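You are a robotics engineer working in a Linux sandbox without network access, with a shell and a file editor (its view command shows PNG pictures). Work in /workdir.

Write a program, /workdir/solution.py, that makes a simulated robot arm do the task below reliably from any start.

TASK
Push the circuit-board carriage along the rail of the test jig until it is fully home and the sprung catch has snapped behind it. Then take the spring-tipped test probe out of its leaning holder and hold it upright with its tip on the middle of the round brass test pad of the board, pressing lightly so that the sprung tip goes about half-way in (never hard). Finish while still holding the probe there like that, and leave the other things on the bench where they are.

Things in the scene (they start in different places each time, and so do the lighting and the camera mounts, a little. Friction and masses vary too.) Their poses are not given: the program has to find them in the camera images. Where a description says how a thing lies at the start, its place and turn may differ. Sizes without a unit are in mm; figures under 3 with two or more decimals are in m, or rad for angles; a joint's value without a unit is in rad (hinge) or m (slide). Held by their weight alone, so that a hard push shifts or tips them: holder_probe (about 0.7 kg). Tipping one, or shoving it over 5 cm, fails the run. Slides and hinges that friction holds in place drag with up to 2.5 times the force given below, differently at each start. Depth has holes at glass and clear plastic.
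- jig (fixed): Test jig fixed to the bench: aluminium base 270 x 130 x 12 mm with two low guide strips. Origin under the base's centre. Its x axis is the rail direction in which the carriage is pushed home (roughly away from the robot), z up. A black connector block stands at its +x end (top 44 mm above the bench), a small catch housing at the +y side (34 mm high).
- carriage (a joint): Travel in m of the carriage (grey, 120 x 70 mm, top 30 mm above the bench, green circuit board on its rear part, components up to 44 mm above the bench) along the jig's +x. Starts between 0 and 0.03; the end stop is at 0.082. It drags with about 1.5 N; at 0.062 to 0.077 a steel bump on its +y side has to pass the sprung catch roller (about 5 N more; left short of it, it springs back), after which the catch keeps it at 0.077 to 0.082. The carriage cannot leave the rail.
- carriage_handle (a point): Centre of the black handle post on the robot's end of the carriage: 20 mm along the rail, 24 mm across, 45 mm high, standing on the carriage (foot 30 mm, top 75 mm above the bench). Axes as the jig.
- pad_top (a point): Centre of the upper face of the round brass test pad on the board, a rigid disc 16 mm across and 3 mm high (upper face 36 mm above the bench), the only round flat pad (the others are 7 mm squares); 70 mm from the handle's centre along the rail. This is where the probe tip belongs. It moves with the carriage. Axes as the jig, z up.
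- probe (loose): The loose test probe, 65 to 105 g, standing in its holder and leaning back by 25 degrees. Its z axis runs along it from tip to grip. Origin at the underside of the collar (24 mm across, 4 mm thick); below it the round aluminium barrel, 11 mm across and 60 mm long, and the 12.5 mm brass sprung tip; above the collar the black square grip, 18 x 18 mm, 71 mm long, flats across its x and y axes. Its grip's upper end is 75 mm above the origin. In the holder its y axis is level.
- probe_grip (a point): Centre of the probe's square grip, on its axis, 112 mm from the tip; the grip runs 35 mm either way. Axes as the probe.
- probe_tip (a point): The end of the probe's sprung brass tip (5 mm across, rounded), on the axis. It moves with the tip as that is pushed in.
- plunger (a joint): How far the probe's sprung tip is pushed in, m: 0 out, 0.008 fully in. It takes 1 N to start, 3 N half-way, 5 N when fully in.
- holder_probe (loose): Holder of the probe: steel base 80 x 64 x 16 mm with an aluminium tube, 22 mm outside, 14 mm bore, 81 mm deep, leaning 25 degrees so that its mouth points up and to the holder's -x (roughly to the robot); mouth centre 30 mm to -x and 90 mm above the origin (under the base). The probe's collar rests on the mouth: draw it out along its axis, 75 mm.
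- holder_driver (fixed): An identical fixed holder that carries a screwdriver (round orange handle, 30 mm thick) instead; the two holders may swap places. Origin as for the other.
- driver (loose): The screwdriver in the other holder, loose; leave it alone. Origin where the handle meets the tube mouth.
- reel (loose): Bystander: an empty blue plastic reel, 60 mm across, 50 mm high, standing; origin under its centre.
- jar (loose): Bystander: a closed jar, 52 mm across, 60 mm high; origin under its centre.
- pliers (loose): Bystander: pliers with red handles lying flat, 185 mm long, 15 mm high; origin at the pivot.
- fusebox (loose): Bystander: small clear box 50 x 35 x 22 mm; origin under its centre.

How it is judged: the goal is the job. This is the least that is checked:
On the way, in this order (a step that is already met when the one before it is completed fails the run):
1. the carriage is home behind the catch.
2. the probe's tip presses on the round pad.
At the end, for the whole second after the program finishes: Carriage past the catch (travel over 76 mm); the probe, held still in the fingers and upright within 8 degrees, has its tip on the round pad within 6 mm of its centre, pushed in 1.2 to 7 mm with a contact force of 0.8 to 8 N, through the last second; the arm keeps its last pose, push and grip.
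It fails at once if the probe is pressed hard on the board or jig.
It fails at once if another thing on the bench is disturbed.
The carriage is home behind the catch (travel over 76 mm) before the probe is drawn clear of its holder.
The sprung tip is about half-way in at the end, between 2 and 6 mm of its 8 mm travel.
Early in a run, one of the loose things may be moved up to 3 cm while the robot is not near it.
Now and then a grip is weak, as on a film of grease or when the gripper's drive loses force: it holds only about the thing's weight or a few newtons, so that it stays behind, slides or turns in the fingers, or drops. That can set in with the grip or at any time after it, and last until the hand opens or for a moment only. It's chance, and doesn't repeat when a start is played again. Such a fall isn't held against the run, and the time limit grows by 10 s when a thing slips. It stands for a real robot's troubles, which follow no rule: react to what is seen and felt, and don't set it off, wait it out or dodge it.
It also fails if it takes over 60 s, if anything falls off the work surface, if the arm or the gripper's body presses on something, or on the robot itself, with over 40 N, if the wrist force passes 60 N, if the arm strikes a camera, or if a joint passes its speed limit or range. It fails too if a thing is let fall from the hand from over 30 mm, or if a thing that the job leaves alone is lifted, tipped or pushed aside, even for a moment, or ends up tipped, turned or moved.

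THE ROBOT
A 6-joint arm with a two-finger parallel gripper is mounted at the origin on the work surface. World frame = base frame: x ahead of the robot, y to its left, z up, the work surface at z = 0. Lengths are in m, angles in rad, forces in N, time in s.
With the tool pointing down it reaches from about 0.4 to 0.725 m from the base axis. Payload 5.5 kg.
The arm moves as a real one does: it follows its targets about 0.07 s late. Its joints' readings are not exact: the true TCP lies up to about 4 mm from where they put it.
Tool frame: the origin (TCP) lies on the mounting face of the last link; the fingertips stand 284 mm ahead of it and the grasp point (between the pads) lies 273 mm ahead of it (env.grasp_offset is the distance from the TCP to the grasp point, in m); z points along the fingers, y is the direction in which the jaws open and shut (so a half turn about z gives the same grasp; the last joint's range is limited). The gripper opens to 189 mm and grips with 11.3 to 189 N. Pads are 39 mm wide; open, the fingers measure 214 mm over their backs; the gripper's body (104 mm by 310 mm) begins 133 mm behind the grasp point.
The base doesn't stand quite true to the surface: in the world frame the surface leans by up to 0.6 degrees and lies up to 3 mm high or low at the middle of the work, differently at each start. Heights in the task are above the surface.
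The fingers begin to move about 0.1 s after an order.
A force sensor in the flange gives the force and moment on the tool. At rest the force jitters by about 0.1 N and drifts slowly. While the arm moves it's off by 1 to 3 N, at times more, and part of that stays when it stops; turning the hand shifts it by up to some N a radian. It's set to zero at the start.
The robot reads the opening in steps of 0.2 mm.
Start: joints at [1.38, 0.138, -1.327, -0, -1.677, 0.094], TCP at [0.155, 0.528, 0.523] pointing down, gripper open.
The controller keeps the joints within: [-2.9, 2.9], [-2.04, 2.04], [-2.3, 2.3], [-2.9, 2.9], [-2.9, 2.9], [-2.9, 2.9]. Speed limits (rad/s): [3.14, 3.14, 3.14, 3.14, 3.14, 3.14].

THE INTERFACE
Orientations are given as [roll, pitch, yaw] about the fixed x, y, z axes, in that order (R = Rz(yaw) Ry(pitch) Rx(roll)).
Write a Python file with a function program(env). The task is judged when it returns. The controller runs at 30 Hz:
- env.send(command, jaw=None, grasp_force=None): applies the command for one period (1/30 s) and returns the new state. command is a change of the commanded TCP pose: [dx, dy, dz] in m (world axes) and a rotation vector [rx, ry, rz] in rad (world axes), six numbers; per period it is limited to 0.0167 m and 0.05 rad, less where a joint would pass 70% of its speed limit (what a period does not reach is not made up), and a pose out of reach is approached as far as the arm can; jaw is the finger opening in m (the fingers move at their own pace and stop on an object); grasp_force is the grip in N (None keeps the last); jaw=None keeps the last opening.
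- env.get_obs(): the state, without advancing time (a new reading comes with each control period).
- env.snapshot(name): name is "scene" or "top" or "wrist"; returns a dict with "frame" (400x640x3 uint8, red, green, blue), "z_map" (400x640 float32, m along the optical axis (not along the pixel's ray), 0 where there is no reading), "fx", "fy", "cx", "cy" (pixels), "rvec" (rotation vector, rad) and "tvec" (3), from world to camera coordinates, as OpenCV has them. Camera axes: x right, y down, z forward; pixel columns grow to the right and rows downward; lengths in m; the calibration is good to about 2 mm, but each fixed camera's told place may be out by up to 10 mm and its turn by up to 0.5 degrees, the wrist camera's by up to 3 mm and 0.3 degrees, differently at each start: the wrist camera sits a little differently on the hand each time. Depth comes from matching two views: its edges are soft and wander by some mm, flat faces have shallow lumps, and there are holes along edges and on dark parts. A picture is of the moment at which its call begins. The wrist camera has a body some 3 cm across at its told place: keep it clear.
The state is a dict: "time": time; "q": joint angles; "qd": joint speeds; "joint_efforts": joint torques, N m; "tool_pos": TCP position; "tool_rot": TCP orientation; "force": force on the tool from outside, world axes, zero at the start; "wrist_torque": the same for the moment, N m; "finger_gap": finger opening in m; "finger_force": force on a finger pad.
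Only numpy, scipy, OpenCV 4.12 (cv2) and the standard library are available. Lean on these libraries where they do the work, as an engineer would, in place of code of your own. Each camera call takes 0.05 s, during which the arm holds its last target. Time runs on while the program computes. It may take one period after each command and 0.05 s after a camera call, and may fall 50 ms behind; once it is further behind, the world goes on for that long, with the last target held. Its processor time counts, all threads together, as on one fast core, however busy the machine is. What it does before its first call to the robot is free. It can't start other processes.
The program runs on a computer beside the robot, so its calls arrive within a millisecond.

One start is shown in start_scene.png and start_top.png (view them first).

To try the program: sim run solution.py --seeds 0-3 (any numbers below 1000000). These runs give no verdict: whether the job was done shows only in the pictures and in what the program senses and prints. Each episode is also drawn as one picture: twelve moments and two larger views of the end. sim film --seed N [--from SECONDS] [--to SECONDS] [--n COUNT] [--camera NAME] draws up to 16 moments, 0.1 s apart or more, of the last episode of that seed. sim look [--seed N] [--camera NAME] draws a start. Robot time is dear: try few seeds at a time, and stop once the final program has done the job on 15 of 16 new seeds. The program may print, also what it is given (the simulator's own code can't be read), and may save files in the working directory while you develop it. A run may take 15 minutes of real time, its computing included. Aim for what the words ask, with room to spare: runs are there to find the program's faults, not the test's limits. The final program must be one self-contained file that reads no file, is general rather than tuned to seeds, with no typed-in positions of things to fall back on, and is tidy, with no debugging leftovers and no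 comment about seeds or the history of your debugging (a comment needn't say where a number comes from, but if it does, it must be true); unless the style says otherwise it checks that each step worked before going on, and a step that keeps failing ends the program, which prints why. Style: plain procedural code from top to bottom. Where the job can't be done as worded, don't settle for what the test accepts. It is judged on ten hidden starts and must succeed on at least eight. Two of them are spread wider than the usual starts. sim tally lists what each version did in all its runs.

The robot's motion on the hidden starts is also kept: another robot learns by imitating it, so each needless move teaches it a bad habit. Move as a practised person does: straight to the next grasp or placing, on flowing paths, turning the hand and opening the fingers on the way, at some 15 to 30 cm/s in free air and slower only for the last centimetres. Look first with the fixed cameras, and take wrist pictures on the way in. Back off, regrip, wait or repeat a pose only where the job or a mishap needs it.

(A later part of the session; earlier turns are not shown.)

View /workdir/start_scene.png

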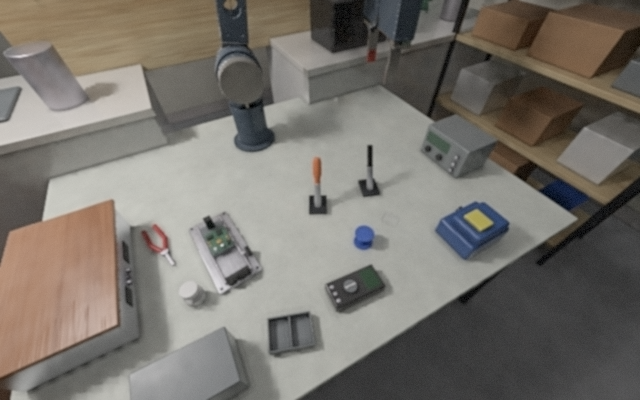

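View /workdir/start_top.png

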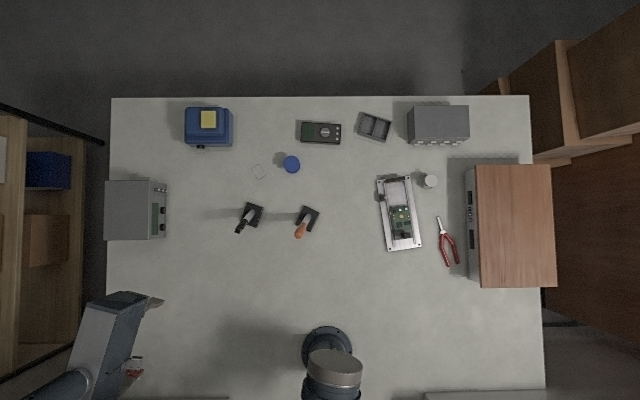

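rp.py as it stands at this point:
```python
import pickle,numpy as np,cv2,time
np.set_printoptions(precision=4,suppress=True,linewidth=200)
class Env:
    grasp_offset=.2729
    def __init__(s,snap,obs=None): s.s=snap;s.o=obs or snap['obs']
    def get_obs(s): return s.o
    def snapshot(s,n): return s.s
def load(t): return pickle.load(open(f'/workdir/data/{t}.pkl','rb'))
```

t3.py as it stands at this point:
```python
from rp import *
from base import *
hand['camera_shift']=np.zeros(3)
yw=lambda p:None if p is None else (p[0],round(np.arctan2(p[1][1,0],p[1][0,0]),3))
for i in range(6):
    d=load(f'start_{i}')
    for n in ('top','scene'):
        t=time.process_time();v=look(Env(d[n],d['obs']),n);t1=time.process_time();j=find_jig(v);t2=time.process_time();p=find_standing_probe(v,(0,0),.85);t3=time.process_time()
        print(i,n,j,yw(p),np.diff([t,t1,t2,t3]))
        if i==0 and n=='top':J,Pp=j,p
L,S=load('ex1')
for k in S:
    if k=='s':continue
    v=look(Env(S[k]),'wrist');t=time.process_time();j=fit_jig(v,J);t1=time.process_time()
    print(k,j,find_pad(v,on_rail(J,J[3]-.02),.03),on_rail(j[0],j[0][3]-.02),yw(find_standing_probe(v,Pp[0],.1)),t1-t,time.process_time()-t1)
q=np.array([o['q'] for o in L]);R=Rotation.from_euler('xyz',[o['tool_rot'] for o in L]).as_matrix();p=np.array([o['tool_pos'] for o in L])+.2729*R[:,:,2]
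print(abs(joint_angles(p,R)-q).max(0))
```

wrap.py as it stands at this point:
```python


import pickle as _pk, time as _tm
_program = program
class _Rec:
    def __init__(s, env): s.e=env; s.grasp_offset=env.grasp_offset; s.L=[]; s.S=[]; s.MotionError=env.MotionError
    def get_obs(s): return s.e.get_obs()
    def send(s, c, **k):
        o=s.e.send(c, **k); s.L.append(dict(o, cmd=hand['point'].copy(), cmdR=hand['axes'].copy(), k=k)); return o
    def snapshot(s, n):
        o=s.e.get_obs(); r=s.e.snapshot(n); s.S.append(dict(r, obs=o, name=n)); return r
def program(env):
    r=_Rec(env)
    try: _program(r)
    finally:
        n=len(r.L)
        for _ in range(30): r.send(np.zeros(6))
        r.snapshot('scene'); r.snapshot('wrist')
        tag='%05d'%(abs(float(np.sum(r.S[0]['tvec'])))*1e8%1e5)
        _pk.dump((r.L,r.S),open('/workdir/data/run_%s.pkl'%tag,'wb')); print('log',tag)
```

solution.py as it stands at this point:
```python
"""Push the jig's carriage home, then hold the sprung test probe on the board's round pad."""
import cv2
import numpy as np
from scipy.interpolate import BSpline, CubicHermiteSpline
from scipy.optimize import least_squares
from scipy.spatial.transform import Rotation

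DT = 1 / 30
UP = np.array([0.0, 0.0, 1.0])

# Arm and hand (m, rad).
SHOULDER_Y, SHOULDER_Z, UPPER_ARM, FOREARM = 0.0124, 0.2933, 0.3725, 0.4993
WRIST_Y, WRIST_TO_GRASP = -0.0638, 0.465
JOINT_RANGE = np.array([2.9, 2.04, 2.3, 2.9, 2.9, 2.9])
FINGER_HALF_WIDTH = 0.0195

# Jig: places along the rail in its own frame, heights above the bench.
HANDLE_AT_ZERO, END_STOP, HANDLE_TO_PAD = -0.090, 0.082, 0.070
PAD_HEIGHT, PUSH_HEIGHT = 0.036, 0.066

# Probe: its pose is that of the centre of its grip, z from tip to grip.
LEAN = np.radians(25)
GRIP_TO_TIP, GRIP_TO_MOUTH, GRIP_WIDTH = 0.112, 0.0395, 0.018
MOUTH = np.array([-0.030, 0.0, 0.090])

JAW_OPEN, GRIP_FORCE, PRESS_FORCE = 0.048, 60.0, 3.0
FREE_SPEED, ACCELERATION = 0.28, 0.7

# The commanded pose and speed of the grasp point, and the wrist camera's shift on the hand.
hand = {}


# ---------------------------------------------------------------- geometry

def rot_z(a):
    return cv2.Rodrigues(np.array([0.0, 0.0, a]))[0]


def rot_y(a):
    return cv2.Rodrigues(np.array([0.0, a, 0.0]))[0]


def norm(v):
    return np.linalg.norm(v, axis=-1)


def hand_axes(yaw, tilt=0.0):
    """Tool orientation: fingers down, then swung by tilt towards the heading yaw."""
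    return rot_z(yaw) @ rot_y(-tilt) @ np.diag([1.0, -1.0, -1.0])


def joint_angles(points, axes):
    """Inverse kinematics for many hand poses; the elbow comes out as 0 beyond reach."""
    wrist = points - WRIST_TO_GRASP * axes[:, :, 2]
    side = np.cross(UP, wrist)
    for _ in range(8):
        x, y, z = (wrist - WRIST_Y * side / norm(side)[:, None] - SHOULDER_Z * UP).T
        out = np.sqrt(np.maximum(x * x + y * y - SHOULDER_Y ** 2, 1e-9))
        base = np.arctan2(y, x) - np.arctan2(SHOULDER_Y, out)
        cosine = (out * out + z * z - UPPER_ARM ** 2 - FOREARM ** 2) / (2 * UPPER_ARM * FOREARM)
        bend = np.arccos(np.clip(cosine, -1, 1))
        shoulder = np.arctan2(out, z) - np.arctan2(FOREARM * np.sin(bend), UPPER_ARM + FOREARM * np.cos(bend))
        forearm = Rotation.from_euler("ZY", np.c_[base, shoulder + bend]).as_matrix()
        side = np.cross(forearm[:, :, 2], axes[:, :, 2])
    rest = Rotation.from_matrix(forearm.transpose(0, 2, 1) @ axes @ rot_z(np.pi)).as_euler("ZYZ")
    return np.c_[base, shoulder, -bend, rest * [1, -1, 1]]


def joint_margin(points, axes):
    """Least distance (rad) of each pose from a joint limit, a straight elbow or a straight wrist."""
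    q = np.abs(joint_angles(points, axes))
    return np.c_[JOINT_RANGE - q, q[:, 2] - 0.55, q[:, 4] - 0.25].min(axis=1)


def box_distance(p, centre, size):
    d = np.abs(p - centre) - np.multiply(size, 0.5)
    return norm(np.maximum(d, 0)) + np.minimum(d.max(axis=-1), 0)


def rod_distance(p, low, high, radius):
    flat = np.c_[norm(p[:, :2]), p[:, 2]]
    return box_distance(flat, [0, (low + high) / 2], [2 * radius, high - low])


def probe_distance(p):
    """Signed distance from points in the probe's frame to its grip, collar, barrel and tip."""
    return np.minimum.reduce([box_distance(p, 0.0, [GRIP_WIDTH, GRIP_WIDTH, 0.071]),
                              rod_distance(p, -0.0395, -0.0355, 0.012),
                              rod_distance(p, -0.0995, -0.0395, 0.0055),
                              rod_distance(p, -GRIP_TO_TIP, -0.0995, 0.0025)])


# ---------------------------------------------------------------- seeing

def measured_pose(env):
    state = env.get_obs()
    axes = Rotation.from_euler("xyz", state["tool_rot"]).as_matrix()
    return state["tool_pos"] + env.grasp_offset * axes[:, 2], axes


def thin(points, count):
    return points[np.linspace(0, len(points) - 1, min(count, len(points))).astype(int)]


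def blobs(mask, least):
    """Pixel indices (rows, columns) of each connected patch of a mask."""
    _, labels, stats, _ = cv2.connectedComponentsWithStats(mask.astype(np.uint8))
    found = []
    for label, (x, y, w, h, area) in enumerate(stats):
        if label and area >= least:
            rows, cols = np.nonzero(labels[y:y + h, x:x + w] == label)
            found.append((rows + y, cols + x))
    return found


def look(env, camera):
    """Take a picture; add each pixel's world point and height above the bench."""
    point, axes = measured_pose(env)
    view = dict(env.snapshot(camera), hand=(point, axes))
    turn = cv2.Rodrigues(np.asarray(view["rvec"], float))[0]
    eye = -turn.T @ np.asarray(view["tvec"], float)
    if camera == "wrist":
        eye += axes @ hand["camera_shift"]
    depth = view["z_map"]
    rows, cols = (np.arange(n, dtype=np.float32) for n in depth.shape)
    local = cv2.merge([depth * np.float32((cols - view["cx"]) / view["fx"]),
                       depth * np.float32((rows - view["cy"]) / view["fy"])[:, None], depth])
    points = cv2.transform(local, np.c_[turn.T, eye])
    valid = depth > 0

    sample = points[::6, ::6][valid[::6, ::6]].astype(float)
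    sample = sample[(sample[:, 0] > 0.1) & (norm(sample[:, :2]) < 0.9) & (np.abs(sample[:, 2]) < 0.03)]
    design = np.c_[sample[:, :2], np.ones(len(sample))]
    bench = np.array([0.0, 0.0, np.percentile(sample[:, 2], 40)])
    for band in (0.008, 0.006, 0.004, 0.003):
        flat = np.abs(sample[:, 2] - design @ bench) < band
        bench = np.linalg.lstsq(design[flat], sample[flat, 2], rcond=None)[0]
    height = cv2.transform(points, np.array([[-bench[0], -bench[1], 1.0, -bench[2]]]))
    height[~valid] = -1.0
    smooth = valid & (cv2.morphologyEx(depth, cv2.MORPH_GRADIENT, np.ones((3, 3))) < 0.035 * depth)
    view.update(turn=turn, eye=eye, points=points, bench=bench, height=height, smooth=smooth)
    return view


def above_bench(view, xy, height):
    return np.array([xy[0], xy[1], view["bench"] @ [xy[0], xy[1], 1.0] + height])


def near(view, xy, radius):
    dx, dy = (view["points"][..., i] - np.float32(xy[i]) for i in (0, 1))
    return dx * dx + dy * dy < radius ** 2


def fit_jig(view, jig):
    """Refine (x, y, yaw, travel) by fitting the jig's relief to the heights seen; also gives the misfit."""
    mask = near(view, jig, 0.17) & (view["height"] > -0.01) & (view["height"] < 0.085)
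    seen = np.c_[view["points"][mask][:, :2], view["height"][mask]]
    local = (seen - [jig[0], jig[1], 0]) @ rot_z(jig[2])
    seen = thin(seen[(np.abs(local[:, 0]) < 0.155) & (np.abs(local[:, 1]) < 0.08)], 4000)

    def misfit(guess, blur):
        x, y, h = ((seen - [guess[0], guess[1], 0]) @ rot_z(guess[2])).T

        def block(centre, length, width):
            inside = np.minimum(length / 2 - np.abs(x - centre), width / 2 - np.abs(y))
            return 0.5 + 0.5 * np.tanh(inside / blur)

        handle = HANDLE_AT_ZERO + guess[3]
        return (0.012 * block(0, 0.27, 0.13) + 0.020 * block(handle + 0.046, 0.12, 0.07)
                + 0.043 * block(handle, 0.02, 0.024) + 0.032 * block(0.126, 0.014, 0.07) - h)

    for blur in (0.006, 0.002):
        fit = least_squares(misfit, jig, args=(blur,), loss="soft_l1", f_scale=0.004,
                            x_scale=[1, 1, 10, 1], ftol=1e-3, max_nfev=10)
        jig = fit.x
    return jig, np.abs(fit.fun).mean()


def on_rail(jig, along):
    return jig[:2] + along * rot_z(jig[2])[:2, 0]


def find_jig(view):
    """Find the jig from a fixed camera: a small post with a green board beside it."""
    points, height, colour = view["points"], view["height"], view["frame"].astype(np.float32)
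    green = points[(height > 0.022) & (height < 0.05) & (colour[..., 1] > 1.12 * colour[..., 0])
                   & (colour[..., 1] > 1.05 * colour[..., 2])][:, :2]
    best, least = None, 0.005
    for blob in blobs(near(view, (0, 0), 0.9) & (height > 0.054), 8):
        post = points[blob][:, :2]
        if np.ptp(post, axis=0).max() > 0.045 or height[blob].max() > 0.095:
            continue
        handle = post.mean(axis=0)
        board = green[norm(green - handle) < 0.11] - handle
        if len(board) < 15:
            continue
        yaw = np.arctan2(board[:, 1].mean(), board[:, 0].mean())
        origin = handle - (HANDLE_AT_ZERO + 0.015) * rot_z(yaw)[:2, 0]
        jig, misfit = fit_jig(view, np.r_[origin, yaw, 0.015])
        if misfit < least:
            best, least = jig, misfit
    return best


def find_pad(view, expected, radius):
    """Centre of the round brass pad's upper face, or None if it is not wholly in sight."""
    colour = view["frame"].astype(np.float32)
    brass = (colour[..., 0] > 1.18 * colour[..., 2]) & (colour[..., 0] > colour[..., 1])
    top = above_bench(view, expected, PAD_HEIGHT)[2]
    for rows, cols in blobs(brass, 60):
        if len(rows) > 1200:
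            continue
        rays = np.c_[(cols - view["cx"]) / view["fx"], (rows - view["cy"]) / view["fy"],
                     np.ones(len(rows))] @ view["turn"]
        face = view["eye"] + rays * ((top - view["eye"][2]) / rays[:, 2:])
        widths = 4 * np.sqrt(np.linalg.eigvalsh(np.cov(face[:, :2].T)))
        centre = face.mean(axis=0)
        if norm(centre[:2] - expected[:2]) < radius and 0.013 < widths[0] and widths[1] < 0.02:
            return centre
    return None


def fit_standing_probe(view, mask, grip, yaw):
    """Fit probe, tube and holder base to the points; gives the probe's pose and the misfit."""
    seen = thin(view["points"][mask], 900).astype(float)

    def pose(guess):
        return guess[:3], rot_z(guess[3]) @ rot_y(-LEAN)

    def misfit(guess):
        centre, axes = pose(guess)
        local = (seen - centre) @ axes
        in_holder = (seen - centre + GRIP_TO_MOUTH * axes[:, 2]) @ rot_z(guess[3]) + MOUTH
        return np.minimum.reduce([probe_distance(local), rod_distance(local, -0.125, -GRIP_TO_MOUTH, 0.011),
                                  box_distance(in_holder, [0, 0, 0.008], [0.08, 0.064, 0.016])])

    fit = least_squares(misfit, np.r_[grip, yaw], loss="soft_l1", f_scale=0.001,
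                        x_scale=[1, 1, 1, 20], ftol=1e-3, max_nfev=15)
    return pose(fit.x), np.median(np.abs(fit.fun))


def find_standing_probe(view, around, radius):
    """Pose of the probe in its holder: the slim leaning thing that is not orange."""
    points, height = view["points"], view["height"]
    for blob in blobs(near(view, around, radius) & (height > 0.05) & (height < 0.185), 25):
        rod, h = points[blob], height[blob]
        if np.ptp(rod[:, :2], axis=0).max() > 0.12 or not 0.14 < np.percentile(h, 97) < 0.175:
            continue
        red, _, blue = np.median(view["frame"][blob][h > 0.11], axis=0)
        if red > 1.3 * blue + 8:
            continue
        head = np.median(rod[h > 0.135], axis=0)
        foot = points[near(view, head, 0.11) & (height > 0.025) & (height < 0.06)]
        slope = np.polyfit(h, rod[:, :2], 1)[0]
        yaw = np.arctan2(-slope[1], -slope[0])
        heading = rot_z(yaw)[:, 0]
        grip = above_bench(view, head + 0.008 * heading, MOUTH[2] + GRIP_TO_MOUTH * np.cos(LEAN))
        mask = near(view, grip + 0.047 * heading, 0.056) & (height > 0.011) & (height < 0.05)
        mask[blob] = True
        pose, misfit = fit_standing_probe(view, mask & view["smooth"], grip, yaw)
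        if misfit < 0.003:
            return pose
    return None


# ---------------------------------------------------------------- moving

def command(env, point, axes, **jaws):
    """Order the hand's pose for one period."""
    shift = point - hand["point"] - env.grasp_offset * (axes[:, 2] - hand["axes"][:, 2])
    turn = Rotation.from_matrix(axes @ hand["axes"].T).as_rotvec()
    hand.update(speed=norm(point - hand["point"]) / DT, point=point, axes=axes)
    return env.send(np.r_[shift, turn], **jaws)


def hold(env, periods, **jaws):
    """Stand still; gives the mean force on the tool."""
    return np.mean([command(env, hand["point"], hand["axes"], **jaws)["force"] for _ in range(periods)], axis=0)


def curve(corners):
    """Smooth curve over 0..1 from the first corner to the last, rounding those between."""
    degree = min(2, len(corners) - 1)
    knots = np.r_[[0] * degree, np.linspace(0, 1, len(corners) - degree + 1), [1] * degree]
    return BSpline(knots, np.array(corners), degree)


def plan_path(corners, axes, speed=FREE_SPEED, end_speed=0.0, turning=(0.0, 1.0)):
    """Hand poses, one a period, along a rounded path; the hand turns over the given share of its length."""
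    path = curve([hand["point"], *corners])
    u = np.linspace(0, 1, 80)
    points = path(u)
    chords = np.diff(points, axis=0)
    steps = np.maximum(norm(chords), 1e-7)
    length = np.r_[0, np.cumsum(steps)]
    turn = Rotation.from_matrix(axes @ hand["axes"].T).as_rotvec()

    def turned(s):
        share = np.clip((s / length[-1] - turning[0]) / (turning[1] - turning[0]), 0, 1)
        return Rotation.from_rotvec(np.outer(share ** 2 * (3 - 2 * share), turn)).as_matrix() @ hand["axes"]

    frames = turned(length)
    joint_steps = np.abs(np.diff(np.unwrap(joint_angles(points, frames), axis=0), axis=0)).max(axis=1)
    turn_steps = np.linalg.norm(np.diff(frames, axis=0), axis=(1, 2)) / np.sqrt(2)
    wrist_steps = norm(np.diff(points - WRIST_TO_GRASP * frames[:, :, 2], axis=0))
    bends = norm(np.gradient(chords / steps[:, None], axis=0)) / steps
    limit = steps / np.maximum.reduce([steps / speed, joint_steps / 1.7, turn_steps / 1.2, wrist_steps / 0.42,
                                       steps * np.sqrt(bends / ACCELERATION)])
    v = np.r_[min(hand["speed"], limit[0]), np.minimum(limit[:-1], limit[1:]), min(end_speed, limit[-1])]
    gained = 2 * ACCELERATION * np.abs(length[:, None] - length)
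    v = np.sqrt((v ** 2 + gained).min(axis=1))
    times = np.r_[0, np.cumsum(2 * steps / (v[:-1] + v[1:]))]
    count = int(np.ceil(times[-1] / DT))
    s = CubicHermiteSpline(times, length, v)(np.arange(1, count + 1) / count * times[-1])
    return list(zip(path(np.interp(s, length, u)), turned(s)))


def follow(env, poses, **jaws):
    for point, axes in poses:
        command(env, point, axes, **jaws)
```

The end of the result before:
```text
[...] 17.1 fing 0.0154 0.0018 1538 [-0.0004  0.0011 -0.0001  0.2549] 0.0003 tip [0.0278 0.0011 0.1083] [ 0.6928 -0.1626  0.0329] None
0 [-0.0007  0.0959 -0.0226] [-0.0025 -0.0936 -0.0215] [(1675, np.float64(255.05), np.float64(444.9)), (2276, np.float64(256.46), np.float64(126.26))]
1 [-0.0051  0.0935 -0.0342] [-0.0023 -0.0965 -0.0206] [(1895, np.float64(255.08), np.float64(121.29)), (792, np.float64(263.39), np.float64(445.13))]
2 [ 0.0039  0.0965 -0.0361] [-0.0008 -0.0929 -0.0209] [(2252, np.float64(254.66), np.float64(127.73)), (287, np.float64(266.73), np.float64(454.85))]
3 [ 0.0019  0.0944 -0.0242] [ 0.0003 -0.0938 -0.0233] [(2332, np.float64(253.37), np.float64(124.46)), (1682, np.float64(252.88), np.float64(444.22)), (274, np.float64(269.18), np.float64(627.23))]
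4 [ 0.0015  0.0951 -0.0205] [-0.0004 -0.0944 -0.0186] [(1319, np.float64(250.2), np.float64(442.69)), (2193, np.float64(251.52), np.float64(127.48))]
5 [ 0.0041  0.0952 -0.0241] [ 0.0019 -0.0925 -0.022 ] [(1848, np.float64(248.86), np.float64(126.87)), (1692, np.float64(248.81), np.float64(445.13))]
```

```bash
cd /workdir; cat > t5.py <<'E'
from rp import *
from base import *
hand['camera_shift']=np.zeros(3)
for i in range(6):
    d=load(f'start_{i}');v=look(Env(d['wrist'],d['obs']),'wrist');p,R=v['hand'];P=(v['points']-p)@R;gap=d['obs']['finger_gap']
    m=v['smooth']&(P[...,2]>-.085)&(P[...,2]<-.03)&(P[...,0]>.005)&(P[...,0]<.03)&(abs(P[...,1])>gap/2)&(abs(P[...,1])<gap/2+.04)
    Q=P[m];fx=np.percentile(Q[:,0],75);Q=Q[Q[:,0]>fx-.002]
    print(i,m.sum(),np.median(Q[:,0]).round(4),np.median(Q[Q[:,1]>0,1]).round(4),np.median(Q[Q[:,1]<0,1]).round(4),v['bench'])
L,S=load('ex1')
for k in ('j1','p1','p2'):
    v=look(Env(S[k]),'wrist');c=v['turn']@(np.array([.641,-.141,.037])-v['eye']);u,w=int(c[0]/c[2]*v['fx']+v['cx']),int(c[1]/c[2]*v['fy']+v['cy'])
    print(k,v['frame'][w,u:u+14].tolist())
    col=v['frame'].astype(float);br=(col[...,0]>1.18*col[...,2])&(col[...,0]>col[...,1]);print(br[w-15:w+15,u-15:u+15].sum(),np.pi*(.008/c[2]*v['fx'])**2)
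E
python3 t5.py
```

```text
0 4294 0.0152 0.1048 -0.1021 [-0.0028  0.006   0.0022]
1 4440 0.0153 0.1026 -0.1053 [-0.0083 -0.0013  0.0027]
2 4374 0.0151 0.1046 -0.1014 [ 0.0055  0.0064 -0.0013]
3 4877 0.0171 0.1038 -0.1019 [ 0.0088  0.0022 -0.0059]
4 5025 0.0173 0.1042 -0.103 [-0.0053 -0.0026  0.0025]
5 5404 0.0196 0.1046 -0.1006 [0.0014 0.0085 0.0007]
j1 [[134, 112, 75], [132, 110, 72], [132, 110, 72], [135, 113, 75], [136, 114, 76], [134, 111, 73], [133, 111, 73], [135, 113, 76], [130, 110, 73], [138, 120, 84], [138, 124, 92], [116, 109, 82], [87, 87, 65], [62, 69, 52]]
332 264.53361202410105
p1 [[214, 184, 130], [213, 184, 132], [214, 186, 137], [210, 187, 143], [198, 180, 143], [161, 150, 121], [118, 114, 94], [100, 103, 89], [99, 106, 97], [97, 106, 99], [98, 108, 102], [96, 106, 101], [99, 110, 104], [99, 109, 103]]
174 116.49940229338108
p2 [[230, 197, 139], [229, 196, 139], [228, 196, 139], [229, 198, 143], [228, 200, 150], [224, 200, 156], [201, 183, 147], [157, 147, 120], [124, 120, 102], [114, 116, 105], [111, 117, 109], [115, 123, 117], [115, 124, 119], [114, 123, 118]]
235 156.61049337611092
```

```bash
cd /workdir; python3 - <<'E'
s=open('base.py').read()
def rep(a,b):
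    global s
    assert s.count(a)==1,a
    s=s.replace(a,b)
rep("FINGER_HALF_WIDTH = 0.0195\n","""FINGER_FRONT = 0.0167
# Fingers, finger slides, body, camera and wrist as (centre, size), in tool axes from the grasp point.
HAND_BOXES = [([0, 0, -0.042], [0.039, 0.085, 0.106]), ([0, 0, -0.114], [0.056, 0.20, 0.04]),
              ([0, 0, -0.19], [0.104, 0.31, 0.114]), ([0.079, 0.02, -0.234], [0.04, 0.04, 0.04]),
              ([0, 0, -0.32], [0.12, 0.12, 0.15]), ([0, 0, -0.465], [0.26, 0.26, 0.16])]
""")
rep("HANDLE_AT_ZERO, END_STOP, HANDLE_TO_PAD = -0.090, 0.082, 0.070","HANDLE_AT_ZERO, HANDLE_LENGTH, HANDLE_TO_PAD = -0.090, 0.020, 0.070\nLATCHED, END_STOP = 0.077, 0.082")
rep("PAD_HEIGHT, PUSH_HEIGHT = 0.036, 0.066","PAD_HEIGHT, PUSH_HEIGHT = 0.036, 0.068")
rep("JAW_OPEN, GRIP_FORCE, PRESS_FORCE = 0.048, 60.0, 3.0\n","""DRAWN_CLEAR = 0.085
PRESS_DEPTH, PRESS_FORCE, TIP_SPRING = 0.004, 3.0, 500.0

JAW_OPEN, GRIP_FORCE = 0.048, 70.0
""")
rep("MOUTH = np.array([-0.030, 0.0, 0.090])\n\n","MOUTH = np.array([-0.030, 0.0, 0.090])\n")
rep("""        if len(rows) > 1200:
            continue
""","""        if len(rows) > 1500:
            continue
        red = colour[rows, cols, 0]
        bright = red > 0.72 * np.percentile(red, 80)
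        rows, cols = rows[bright], cols[bright]
""")
rep("0.013 < widths[0] and widths[1] < 0.02:","max(0.014, 0.88 * widths[1]) < widths[0] < 0.019:")
rep("        foot = points[near(view, head, 0.11) & (height > 0.025) & (height < 0.06)]\n","")
rep("(height > 0.05) & (height < 0.185), 25)",'(height > 0.05) & (height < 0.185) & view["smooth"], 15)')
rep("def joint_angles(","""def heading_of(axes):
    return np.arctan2(axes[1, 0], axes[0, 0])


def joint_angles(""")
rep("""

# ---------------------------------------------------------------- seeing""","""

def clearance(point, axes, obstacles, held=None, boxes=HAND_BOXES):
    \"\"\"Least distance from obstacle points to the hand in a pose, and to the probe if one is held.\"\"\"
    local = (obstacles - point) @ axes
    distances = [box_distance(local, centre, size) for centre, size in boxes]
    if held is not None:
        distances.append(probe_distance((local - held[0]) @ held[1]))
    return np.min(distances, initial=1.0)


def hand_pose_for(held, centre, axes):
    \"\"\"The hand pose that gives the held probe (pose in tool axes) the wanted world pose.\"\"\"
    tool = axes @ held[1].T
    return centre - tool @ held[0], tool


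def tip_of(probe):
    return probe[0] - GRIP_TO_TIP * probe[1][:, 2]


# ---------------------------------------------------------------- seeing""")
rep("def fit_jig(",'''def calibrate_wrist_camera(env):
    """Cancel the wrist camera's mounting error by where it sees the front faces of the fingers."""
    view = look(env, "wrist")
    point, axes = view["hand"]
    local = (view["points"][view["smooth"] & (view["z_map"] < 0.25)] - point) @ axes
    shanks = local[(np.abs(local[:, 2] + 0.058) < 0.028) & (np.abs(local[:, 0] - FINGER_FRONT) < 0.012)]
    fronts = shanks[shanks[:, 0] > np.percentile(shanks[:, 0], 75) - 0.002]
    middle = np.mean([np.median(fronts[side * fronts[:, 1] > 0], axis=0) for side in (-1, 1)], axis=0)
    hand["camera_shift"] = np.array([FINGER_FRONT - middle[0], -middle[1], 0.0])


def find_obstacles(view):
    """The highest point in each 12 mm cell of whatever stands on the bench."""
    points = view["points"][view["smooth"] & (view["height"] > 0.008) & (view["height"] < 0.2)].astype(float)
    points = points[np.argsort(-points[:, 2])]
    return points[np.unique(np.round(points[:, :2] / 0.012) @ [1000, 1], return_index=True)[1]]


def fit_jig(''')
rep("""

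# ---------------------------------------------------------------- moving""",'''

def find_held_probe(view, held):
    """The probe's pose in tool axes, starting from the last one known; None if it is not in the fingers."""
    point, axes = view["hand"]
    local = (view["points"][view["smooth"] & (view["height"] > 0.048) & (view["z_map"] > 0.16)] - point) @ axes
    seen = thin(local[(np.abs(local[:, 1]) < 0.005) & (local[:, 2] > -0.08) & (norm(local) < 0.135)], 400)
    if np.sum(norm(seen) < 0.035) < 25:
        return None

    def pose(guess):
        return np.array([guess[0], 0.0, guess[1]]), rot_y(guess[2]) @ hand_axes(0.0)

    def misfit(guess):
        centre, turn = pose(guess)
        return probe_distance((seen - centre) @ turn)

    swing = np.arctan2(-held[1][0, 2], -held[1][2, 2])
    for slid, turned in [(0, 0), (0.015, 0), (-0.015, 0), (0.03, 0), (0.01, -0.35), (0.01, 0.35)]:
        start = held[0] - slid * held[1][:, 2]
        fit = least_squares(misfit, [start[0], start[2], swing + turned], loss="cauchy", f_scale=0.0015,
                            x_scale=[0.01, 0.01, 0.2], ftol=1e-3, max_nfev=20)
        if np.mean(np.abs(fit.fun) < 0.0015) > 0.8:
            return pose(fit.x)
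    return None


# ---------------------------------------------------------------- moving''')
s=s[:s.index("def follow(")]
s+='''def move(env, corners, axes, speed=FREE_SPEED, end_speed=0.0, turning=(0.0, 1.0), **jaws):
    for point, frame in plan_path(corners, axes, speed, end_speed, turning):
        command(env, point, frame, **jaws)


def arch(corners, axes, obstacles, held=None):
    """Raise a path's inner corners until hand and probe pass well clear of the taller obstacles."""
    corners = np.array(corners)
    shares = np.linspace(0.15, 0.85, 12)
    turn = Rotation.from_matrix(axes @ hand["axes"].T).as_rotvec()
    frames = Rotation.from_rotvec(np.outer(shares ** 2 * (3 - 2 * shares), turn)).as_matrix() @ hand["axes"]
    middle, span = (corners[-1] + hand["point"]) / 2, norm(corners[-1] - hand["point"]) / 2
    tall = obstacles[(obstacles[:, 2] > 0.105) & (norm(obstacles - middle) < span + 0.16)]
    for _ in range(8):
        points = curve([hand["point"], *corners])(shares)
        if all(clearance(point, frame, tall, held, HAND_BOXES[:3]) > 0.028 for point, frame in zip(points, frames)):
            break
        corners[:-1, 2] += 0.015
    return corners


def slide(env, goal, speed, end_speed=0.0, force_limit=np.inf):
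    """Move straight, steering against the arm's sideways lag; False if it meets more than the force limit."""
    direction = (goal - hand["point"]) / norm(goal - hand["point"])
    free_force, steer = env.get_obs()["force"], np.zeros(3)
    for point, axes in plan_path([goal], hand["axes"], speed, end_speed):
        error = measured_pose(env)[0] - point
        steer += 0.5 * (direction * (error @ direction) - error - steer)
        if (free_force - command(env, point + steer, axes)["force"]) @ direction > force_limit:
            return False
    return True


def close_on_probe(env):
    """Shut the fingers; True if they stop firmly at the width of the probe's grip."""
    for _ in range(20):
        hold(env, 1, jaw=0.0, grasp_force=GRIP_FORCE)
        if env.get_obs()["finger_force"] > 0.7 * GRIP_FORCE:
            hold(env, 1)
            return is_gripping(env)
    return False


def is_gripping(env):
    return abs(env.get_obs()["finger_gap"] - GRIP_WIDTH) < 0.003


# ---------------------------------------------------------------- the steps of the job

def require(condition, reason):
    if not condition:
        raise RuntimeError(reason)


def push_carriage_home(env, jig, obstacles):
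    """Push the handle with the shut fingers up to the end stop; gives the pad's place."""
    behind = np.r_[on_rail(jig, HANDLE_AT_ZERO + jig[3] - 0.055), 0.0]
    axes = hand_axes(jig[2])
    move(env, arch([behind + 0.25 * UP, behind + 0.15 * UP], axes, obstacles), axes,
         end_speed=0.12, turning=(0.0, 0.9), jaw=0.0, grasp_force=GRIP_FORCE)
    view = look(env, "wrist")
    jig, misfit = fit_jig(view, jig)
    require(misfit < 0.005, "the wrist camera does not find the jig")
    rail, axes = rot_z(jig[2])[:, 0], hand_axes(jig[2])
    home = above_bench(view, on_rail(jig, HANDLE_AT_ZERO + END_STOP - HANDLE_LENGTH / 2 - FINGER_FRONT), PUSH_HEIGHT)
    touch = home - (END_STOP - jig[3]) * rail
    move(env, [touch - 0.028 * rail, touch - 0.004 * rail], axes, speed=0.18, end_speed=0.05, turning=(0.0, 0.6))

    for _ in range(3):
        free_force = np.mean([command(env, hand["point"] + 0.0008 * rail, axes)["force"] for _ in range(3)], axis=0)
        while (home - hand["point"]) @ rail > -0.007:
            left = (home - measured_pose(env)[0]) @ rail
            speed = np.interp(left, [0.002, 0.007, 0.022, 0.032], [0.008, 0.035, 0.035, 0.07])
            force = (free_force - command(env, hand["point"] + speed * DT * rail, axes)["force"]) @ rail
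            if force > (7.0 if left < 0.004 else 25.0):
                break
        move(env, [hand["point"] - 0.009 * rail], axes, end_speed=0.05)
        pad = find_pad(look(env, "wrist"), on_rail(jig, HANDLE_AT_ZERO + END_STOP + HANDLE_TO_PAD), 0.09)
        if pad is not None and (pad[:2] - on_rail(jig, HANDLE_AT_ZERO + HANDLE_TO_PAD)) @ rail[:2] > LATCHED:
            return pad
        print("The carriage is not seen behind the catch; pushing again.")
    raise RuntimeError("the carriage does not stay behind the catch")


def holder_grasp_axes(probe):
    """Hand orientation for the probe in its holder: about half its lean, less where the elbow needs it."""
    centre, axes = probe
    points = centre + np.outer([0.0, 0.12], axes[:, 2])
    for tilt in np.radians([12, 8, 4, 0, -5, -10]):
        tool = hand_axes(heading_of(axes), tilt)
        if joint_margin(points, np.array([tool, tool])).min() > 0.06:
            return tool
    raise RuntimeError("the probe's holder is out of reach")


def reach_holder(env, probe, obstacles):
    """Come in over the probe along its axis, opening the fingers; gives its pose as seen from there."""
    centre, along = probe[0], probe[1][:, 2]
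    axes = holder_grasp_axes(probe)
    corners = [np.r_[hand["point"][:2], 0.23], centre + 0.135 * along, centre + 0.11 * along]
    move(env, arch(corners, axes, obstacles), axes, end_speed=0.08, turning=(0.1, 0.95), jaw=JAW_OPEN)
    return find_standing_probe(look(env, "wrist"), centre, 0.12)


def draw_probe(env, probe):
    """Grip the standing probe and draw it out; gives its pose in the hand and its pose in the holder."""
    for _ in range(4):
        centre, along = probe[0], probe[1][:, 2]
        axes = holder_grasp_axes(probe)
        above = max((hand["point"] - centre) @ along, 0.002)
        move(env, [centre + share * above * along for share in (0.75, 0.4, 0.0)], axes, speed=0.16, turning=(0.0, 0.6))
        if close_on_probe(env):
            held = np.zeros(3), axes.T @ probe[1]
            slide(env, centre + DRAWN_CLEAR * along, 0.12, end_speed=0.08)
            return find_held_probe(look(env, "wrist"), held), probe
        print("The grip on the probe is poor; gripping again.")
        hold(env, 9, jaw=JAW_OPEN)
    raise RuntimeError("the probe cannot be gripped")


def upright_axes(held, pad, obstacles, cameras):
    """Upright orientation for the probe on the pad: the least turn that leaves the arm room."""
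    nearby = obstacles[(obstacles[:, 2] > 0.04) & (norm(obstacles - pad) < 0.6)]
    options = [rot_z(yaw) for yaw in heading_of(hand["axes"] @ held[1]) + np.radians(np.arange(-180, 180, 10))]
    points, tools = map(np.array, zip(*(hand_pose_for(held, pad + GRIP_TO_TIP * UP, axes) for axes in options)))
    margin = np.minimum(joint_margin(points, tools), joint_margin(points + 0.08 * UP, tools))
    wrists = points + 0.08 * UP - WRIST_TO_GRASP * tools[:, :, 2]
    usable = (margin > 0.03) & (norm(wrists[:, None] - cameras).min(axis=1) > 0.27)
    cost = Rotation.from_matrix(tools @ hand["axes"].T).magnitude() + 4 * np.maximum(0.15 - margin, 0)
    for i in np.argsort(cost):
        if usable[i] and clearance(points[i], tools[i], nearby) > 0.02:
            return options[i]
    raise RuntimeError("the pad cannot be reached with the probe upright")


def carry_to_pad(env, held, pad, obstacles, cameras):
    """Bring the tip to just over the pad; gives the probe's pose in the hand and the pad as last seen."""
    upright = upright_axes(held, pad, obstacles, cameras)
    point, axes = hand_pose_for(held, pad + (GRIP_TO_TIP + 0.035) * UP, upright)
    corners = [hand["point"] + 0.045 * UP, point + 0.055 * UP, point]
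    move(env, arch(corners, axes, obstacles, held), axes, end_speed=0.05, turning=(0.05, 0.92))
    view = look(env, "wrist")
    held = find_held_probe(view, held)
    seen = find_pad(view, pad, 0.012)
    print('DBG',held and (held[0],tip_of(held)),pad,seen)
    return held, pad if seen is None else seen


def press_on_pad(env, held, pad):
    upright = rot_z(heading_of(hand["axes"] @ held[1]))
    touch, axes = hand_pose_for(held, pad + GRIP_TO_TIP * UP, upright)
    move(env, [touch + 0.018 * UP, touch + 0.007 * UP], axes, speed=0.08, end_speed=0.01, turning=(0.0, 0.7))
    heights, forces = [], []
    while True:
        forces.append(command(env, hand["point"] - 0.01 * DT * UP, axes)["force"][2])
        heights.append(measured_pose(env)[0][2] - touch[2])
        if heights[-1] > 0.002 or len(forces) < 8:
            free_force = np.mean(forces[-12:])
        if np.mean(forces[-3:]) - free_force > PRESS_FORCE + 0.3 or heights[-1] < 0.0005 - PRESS_DEPTH:
            break
    hold(env, 4)
    force = hold(env, 8)[2] - free_force
    now = find_held_probe(look(env, "wrist"), held)
    print('DBG force',force,'depth',touch[2]-measured_pose(env)[0][2],now and tip_of(now)-tip_of(held))


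def program(env):
    point, axes = measured_pose(env)
    hand.update(point=point, axes=axes, speed=0.0, camera_shift=np.zeros(3))
    views = [look(env, "top"), look(env, "scene")]
    cameras = np.array([view["eye"] for view in views])
    calibrate_wrist_camera(env)
    jig, probe = find_jig(views[0]), find_standing_probe(views[0], (0, 0), 0.9)
    obstacles = find_obstacles(views[0])
    pad = push_carriage_home(env, jig, obstacles)
    print('DBG',hand['camera_shift'],jig,probe[0],heading_of(probe[1]))
    others = obstacles[probe_distance((obstacles - probe[0]) @ probe[1]) > 0.02]
    probe = reach_holder(env, probe, obstacles)
    print('DBG',probe[0],heading_of(probe[1]))
    held, probe = draw_probe(env, probe)
    print('DBG',held and (held[0],tip_of(held)))
    held, pad = carry_to_pad(env, held, pad, others, cameras)
    press_on_pad(env, held, pad)
'''
open('solution.py','w').write(s)
E
sed -i 's/^_program = program/_program = program\nnp.set_printoptions(precision=4,suppress=True)/' wrap.py
sed -i 's/from base import/from solution import/' t3.py; python3 t3.py
```

```text
0 top [ 0.6459 -0.1356 -0.3709  0.023 ] (array([0.6048, 0.1404, 0.1313]), np.float64(-0.388)) [0.0088 0.0228 0.0187]
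0 scene [ 0.6334 -0.1371 -0.3686  0.0243] (array([0.5897, 0.1364, 0.1363]), np.float64(-0.309)) [0.0049 0.0227 0.0199]
1 top [ 0.5047 -0.1118 -0.1619  0.0107] (array([0.4268, 0.2136, 0.1237]), np.float64(0.281)) [0.0051 0.0169 0.0151]
1 scene [ 0.5153 -0.1257 -0.1637  0.009 ] None [0.0035 0.0231 0.0065]
2 top [ 0.5402 -0.2311 -0.6378  0.0193] (array([0.549 , 0.2576, 0.1378]), np.float64(-0.694)) [0.0051 0.0186 0.0157]
2 scene [ 0.5292 -0.2251 -0.6446  0.0197] (array([0.5302, 0.2554, 0.1267]), np.float64(-0.442)) [0.0036 0.0264 0.021 ]
3 top [ 0.5385 -0.2623  0.072   0.0015] (array([0.3688, 0.2214, 0.1216]), np.float64(0.189)) [0.0049 0.0183 0.0166]
3 scene [ 0.5394 -0.2525  0.0689  0.0021] None [0.0032 0.0225 0.0058]
4 top [ 0.5578 -0.0384 -0.108   0.0196] (array([0.4106, 0.1403, 0.1208]), np.float64(0.464)) [0.0035 0.0174 0.0163]
4 scene [ 0.5591 -0.0394 -0.0956  0.0186] (array([0.4109, 0.139 , 0.1355]), np.float64(0.473)) [0.0031 0.0206 0.0179]
5 top [ 0.6186 -0.1887 -0.0981  0.004 ] (array([0.4677, 0.1652, 0.1229]), np.float64(-0.411)) [0.0034 0.0188 0.0134]
5 scene [ 0.6212 -0.1915 -0.1084  0.0024] (array([0.47  , 0.1661, 0.1258]), np.float64(-0.538)) [0.0034 0.0236 0.0173]
j0 (array([ 0.6369, -0.1398, -0.3692,  0.0244]), np.float64(0.00220640924892779)) [ 0.6408 -0.1422  0.037 ] [ 0.6411 -0.1414] (array([0.5926, 0.1338, 0.1288]), np.float64(-0.316)) 0.02095577900000012 0.030831881999999977
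j1m (array([ 0.6366, -0.1396, -0.3653,  0.0248]), np.float64(0.0022075201346806322)) [ 0.6407 -0.1423  0.0373] [ 0.6411 -0.1414] None 0.01852209100000013 0.006077624000000004
j1 (array([ 0.6359, -0.1396, -0.3676,  0.0252]), np.float64(0.002185315880389948)) [ 0.6407 -0.1423  0.0373] [ 0.6407 -0.1414] None 0.01828983399999995 0.00534588299999994
j2 (array([ 0.6364, -0.14  , -0.3692,  0.0247]), np.float64(0.002124033351864317)) [ 0.6406 -0.1424  0.0374] [ 0.6408 -0.1417] None 0.01894225500000002 0.0048532850000000405
p0 (array([ 0.6376, -0.1396, -0.3598,  0.0236]), np.float64(0.0022026525906945066)) None [ 0.641  -0.1409] (array([0.5923, 0.1334, 0.1282]), np.float64(-0.296)) 0.015448179999999923 0.02503066399999998
p1 (array([ 0.6375, -0.138 , -0.3641,  0.0253]), np.float64(0.0027952572964142163)) [ 0.6413 -0.141   0.0349] [ 0.6425 -0.1399] (array([0.5924, 0.1363, 0.1272]), np.float64(-0.32)) 0.01592209099999997 0.04164967200000014
p2 (array([ 0.6369, -0.1386, -0.3658,  0.0253]), np.float64(0.0029332358854363607)) [ 0.641  -0.1411  0.035 ] [ 0.6418 -0.1405] (array([0.5918, 0.135 , 0.1272]), np.float64(-0.33)) 0.016581579000000124 0.024978465000000005
[0.     0.0002 0.     0.     0.0001 0.0001]
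```

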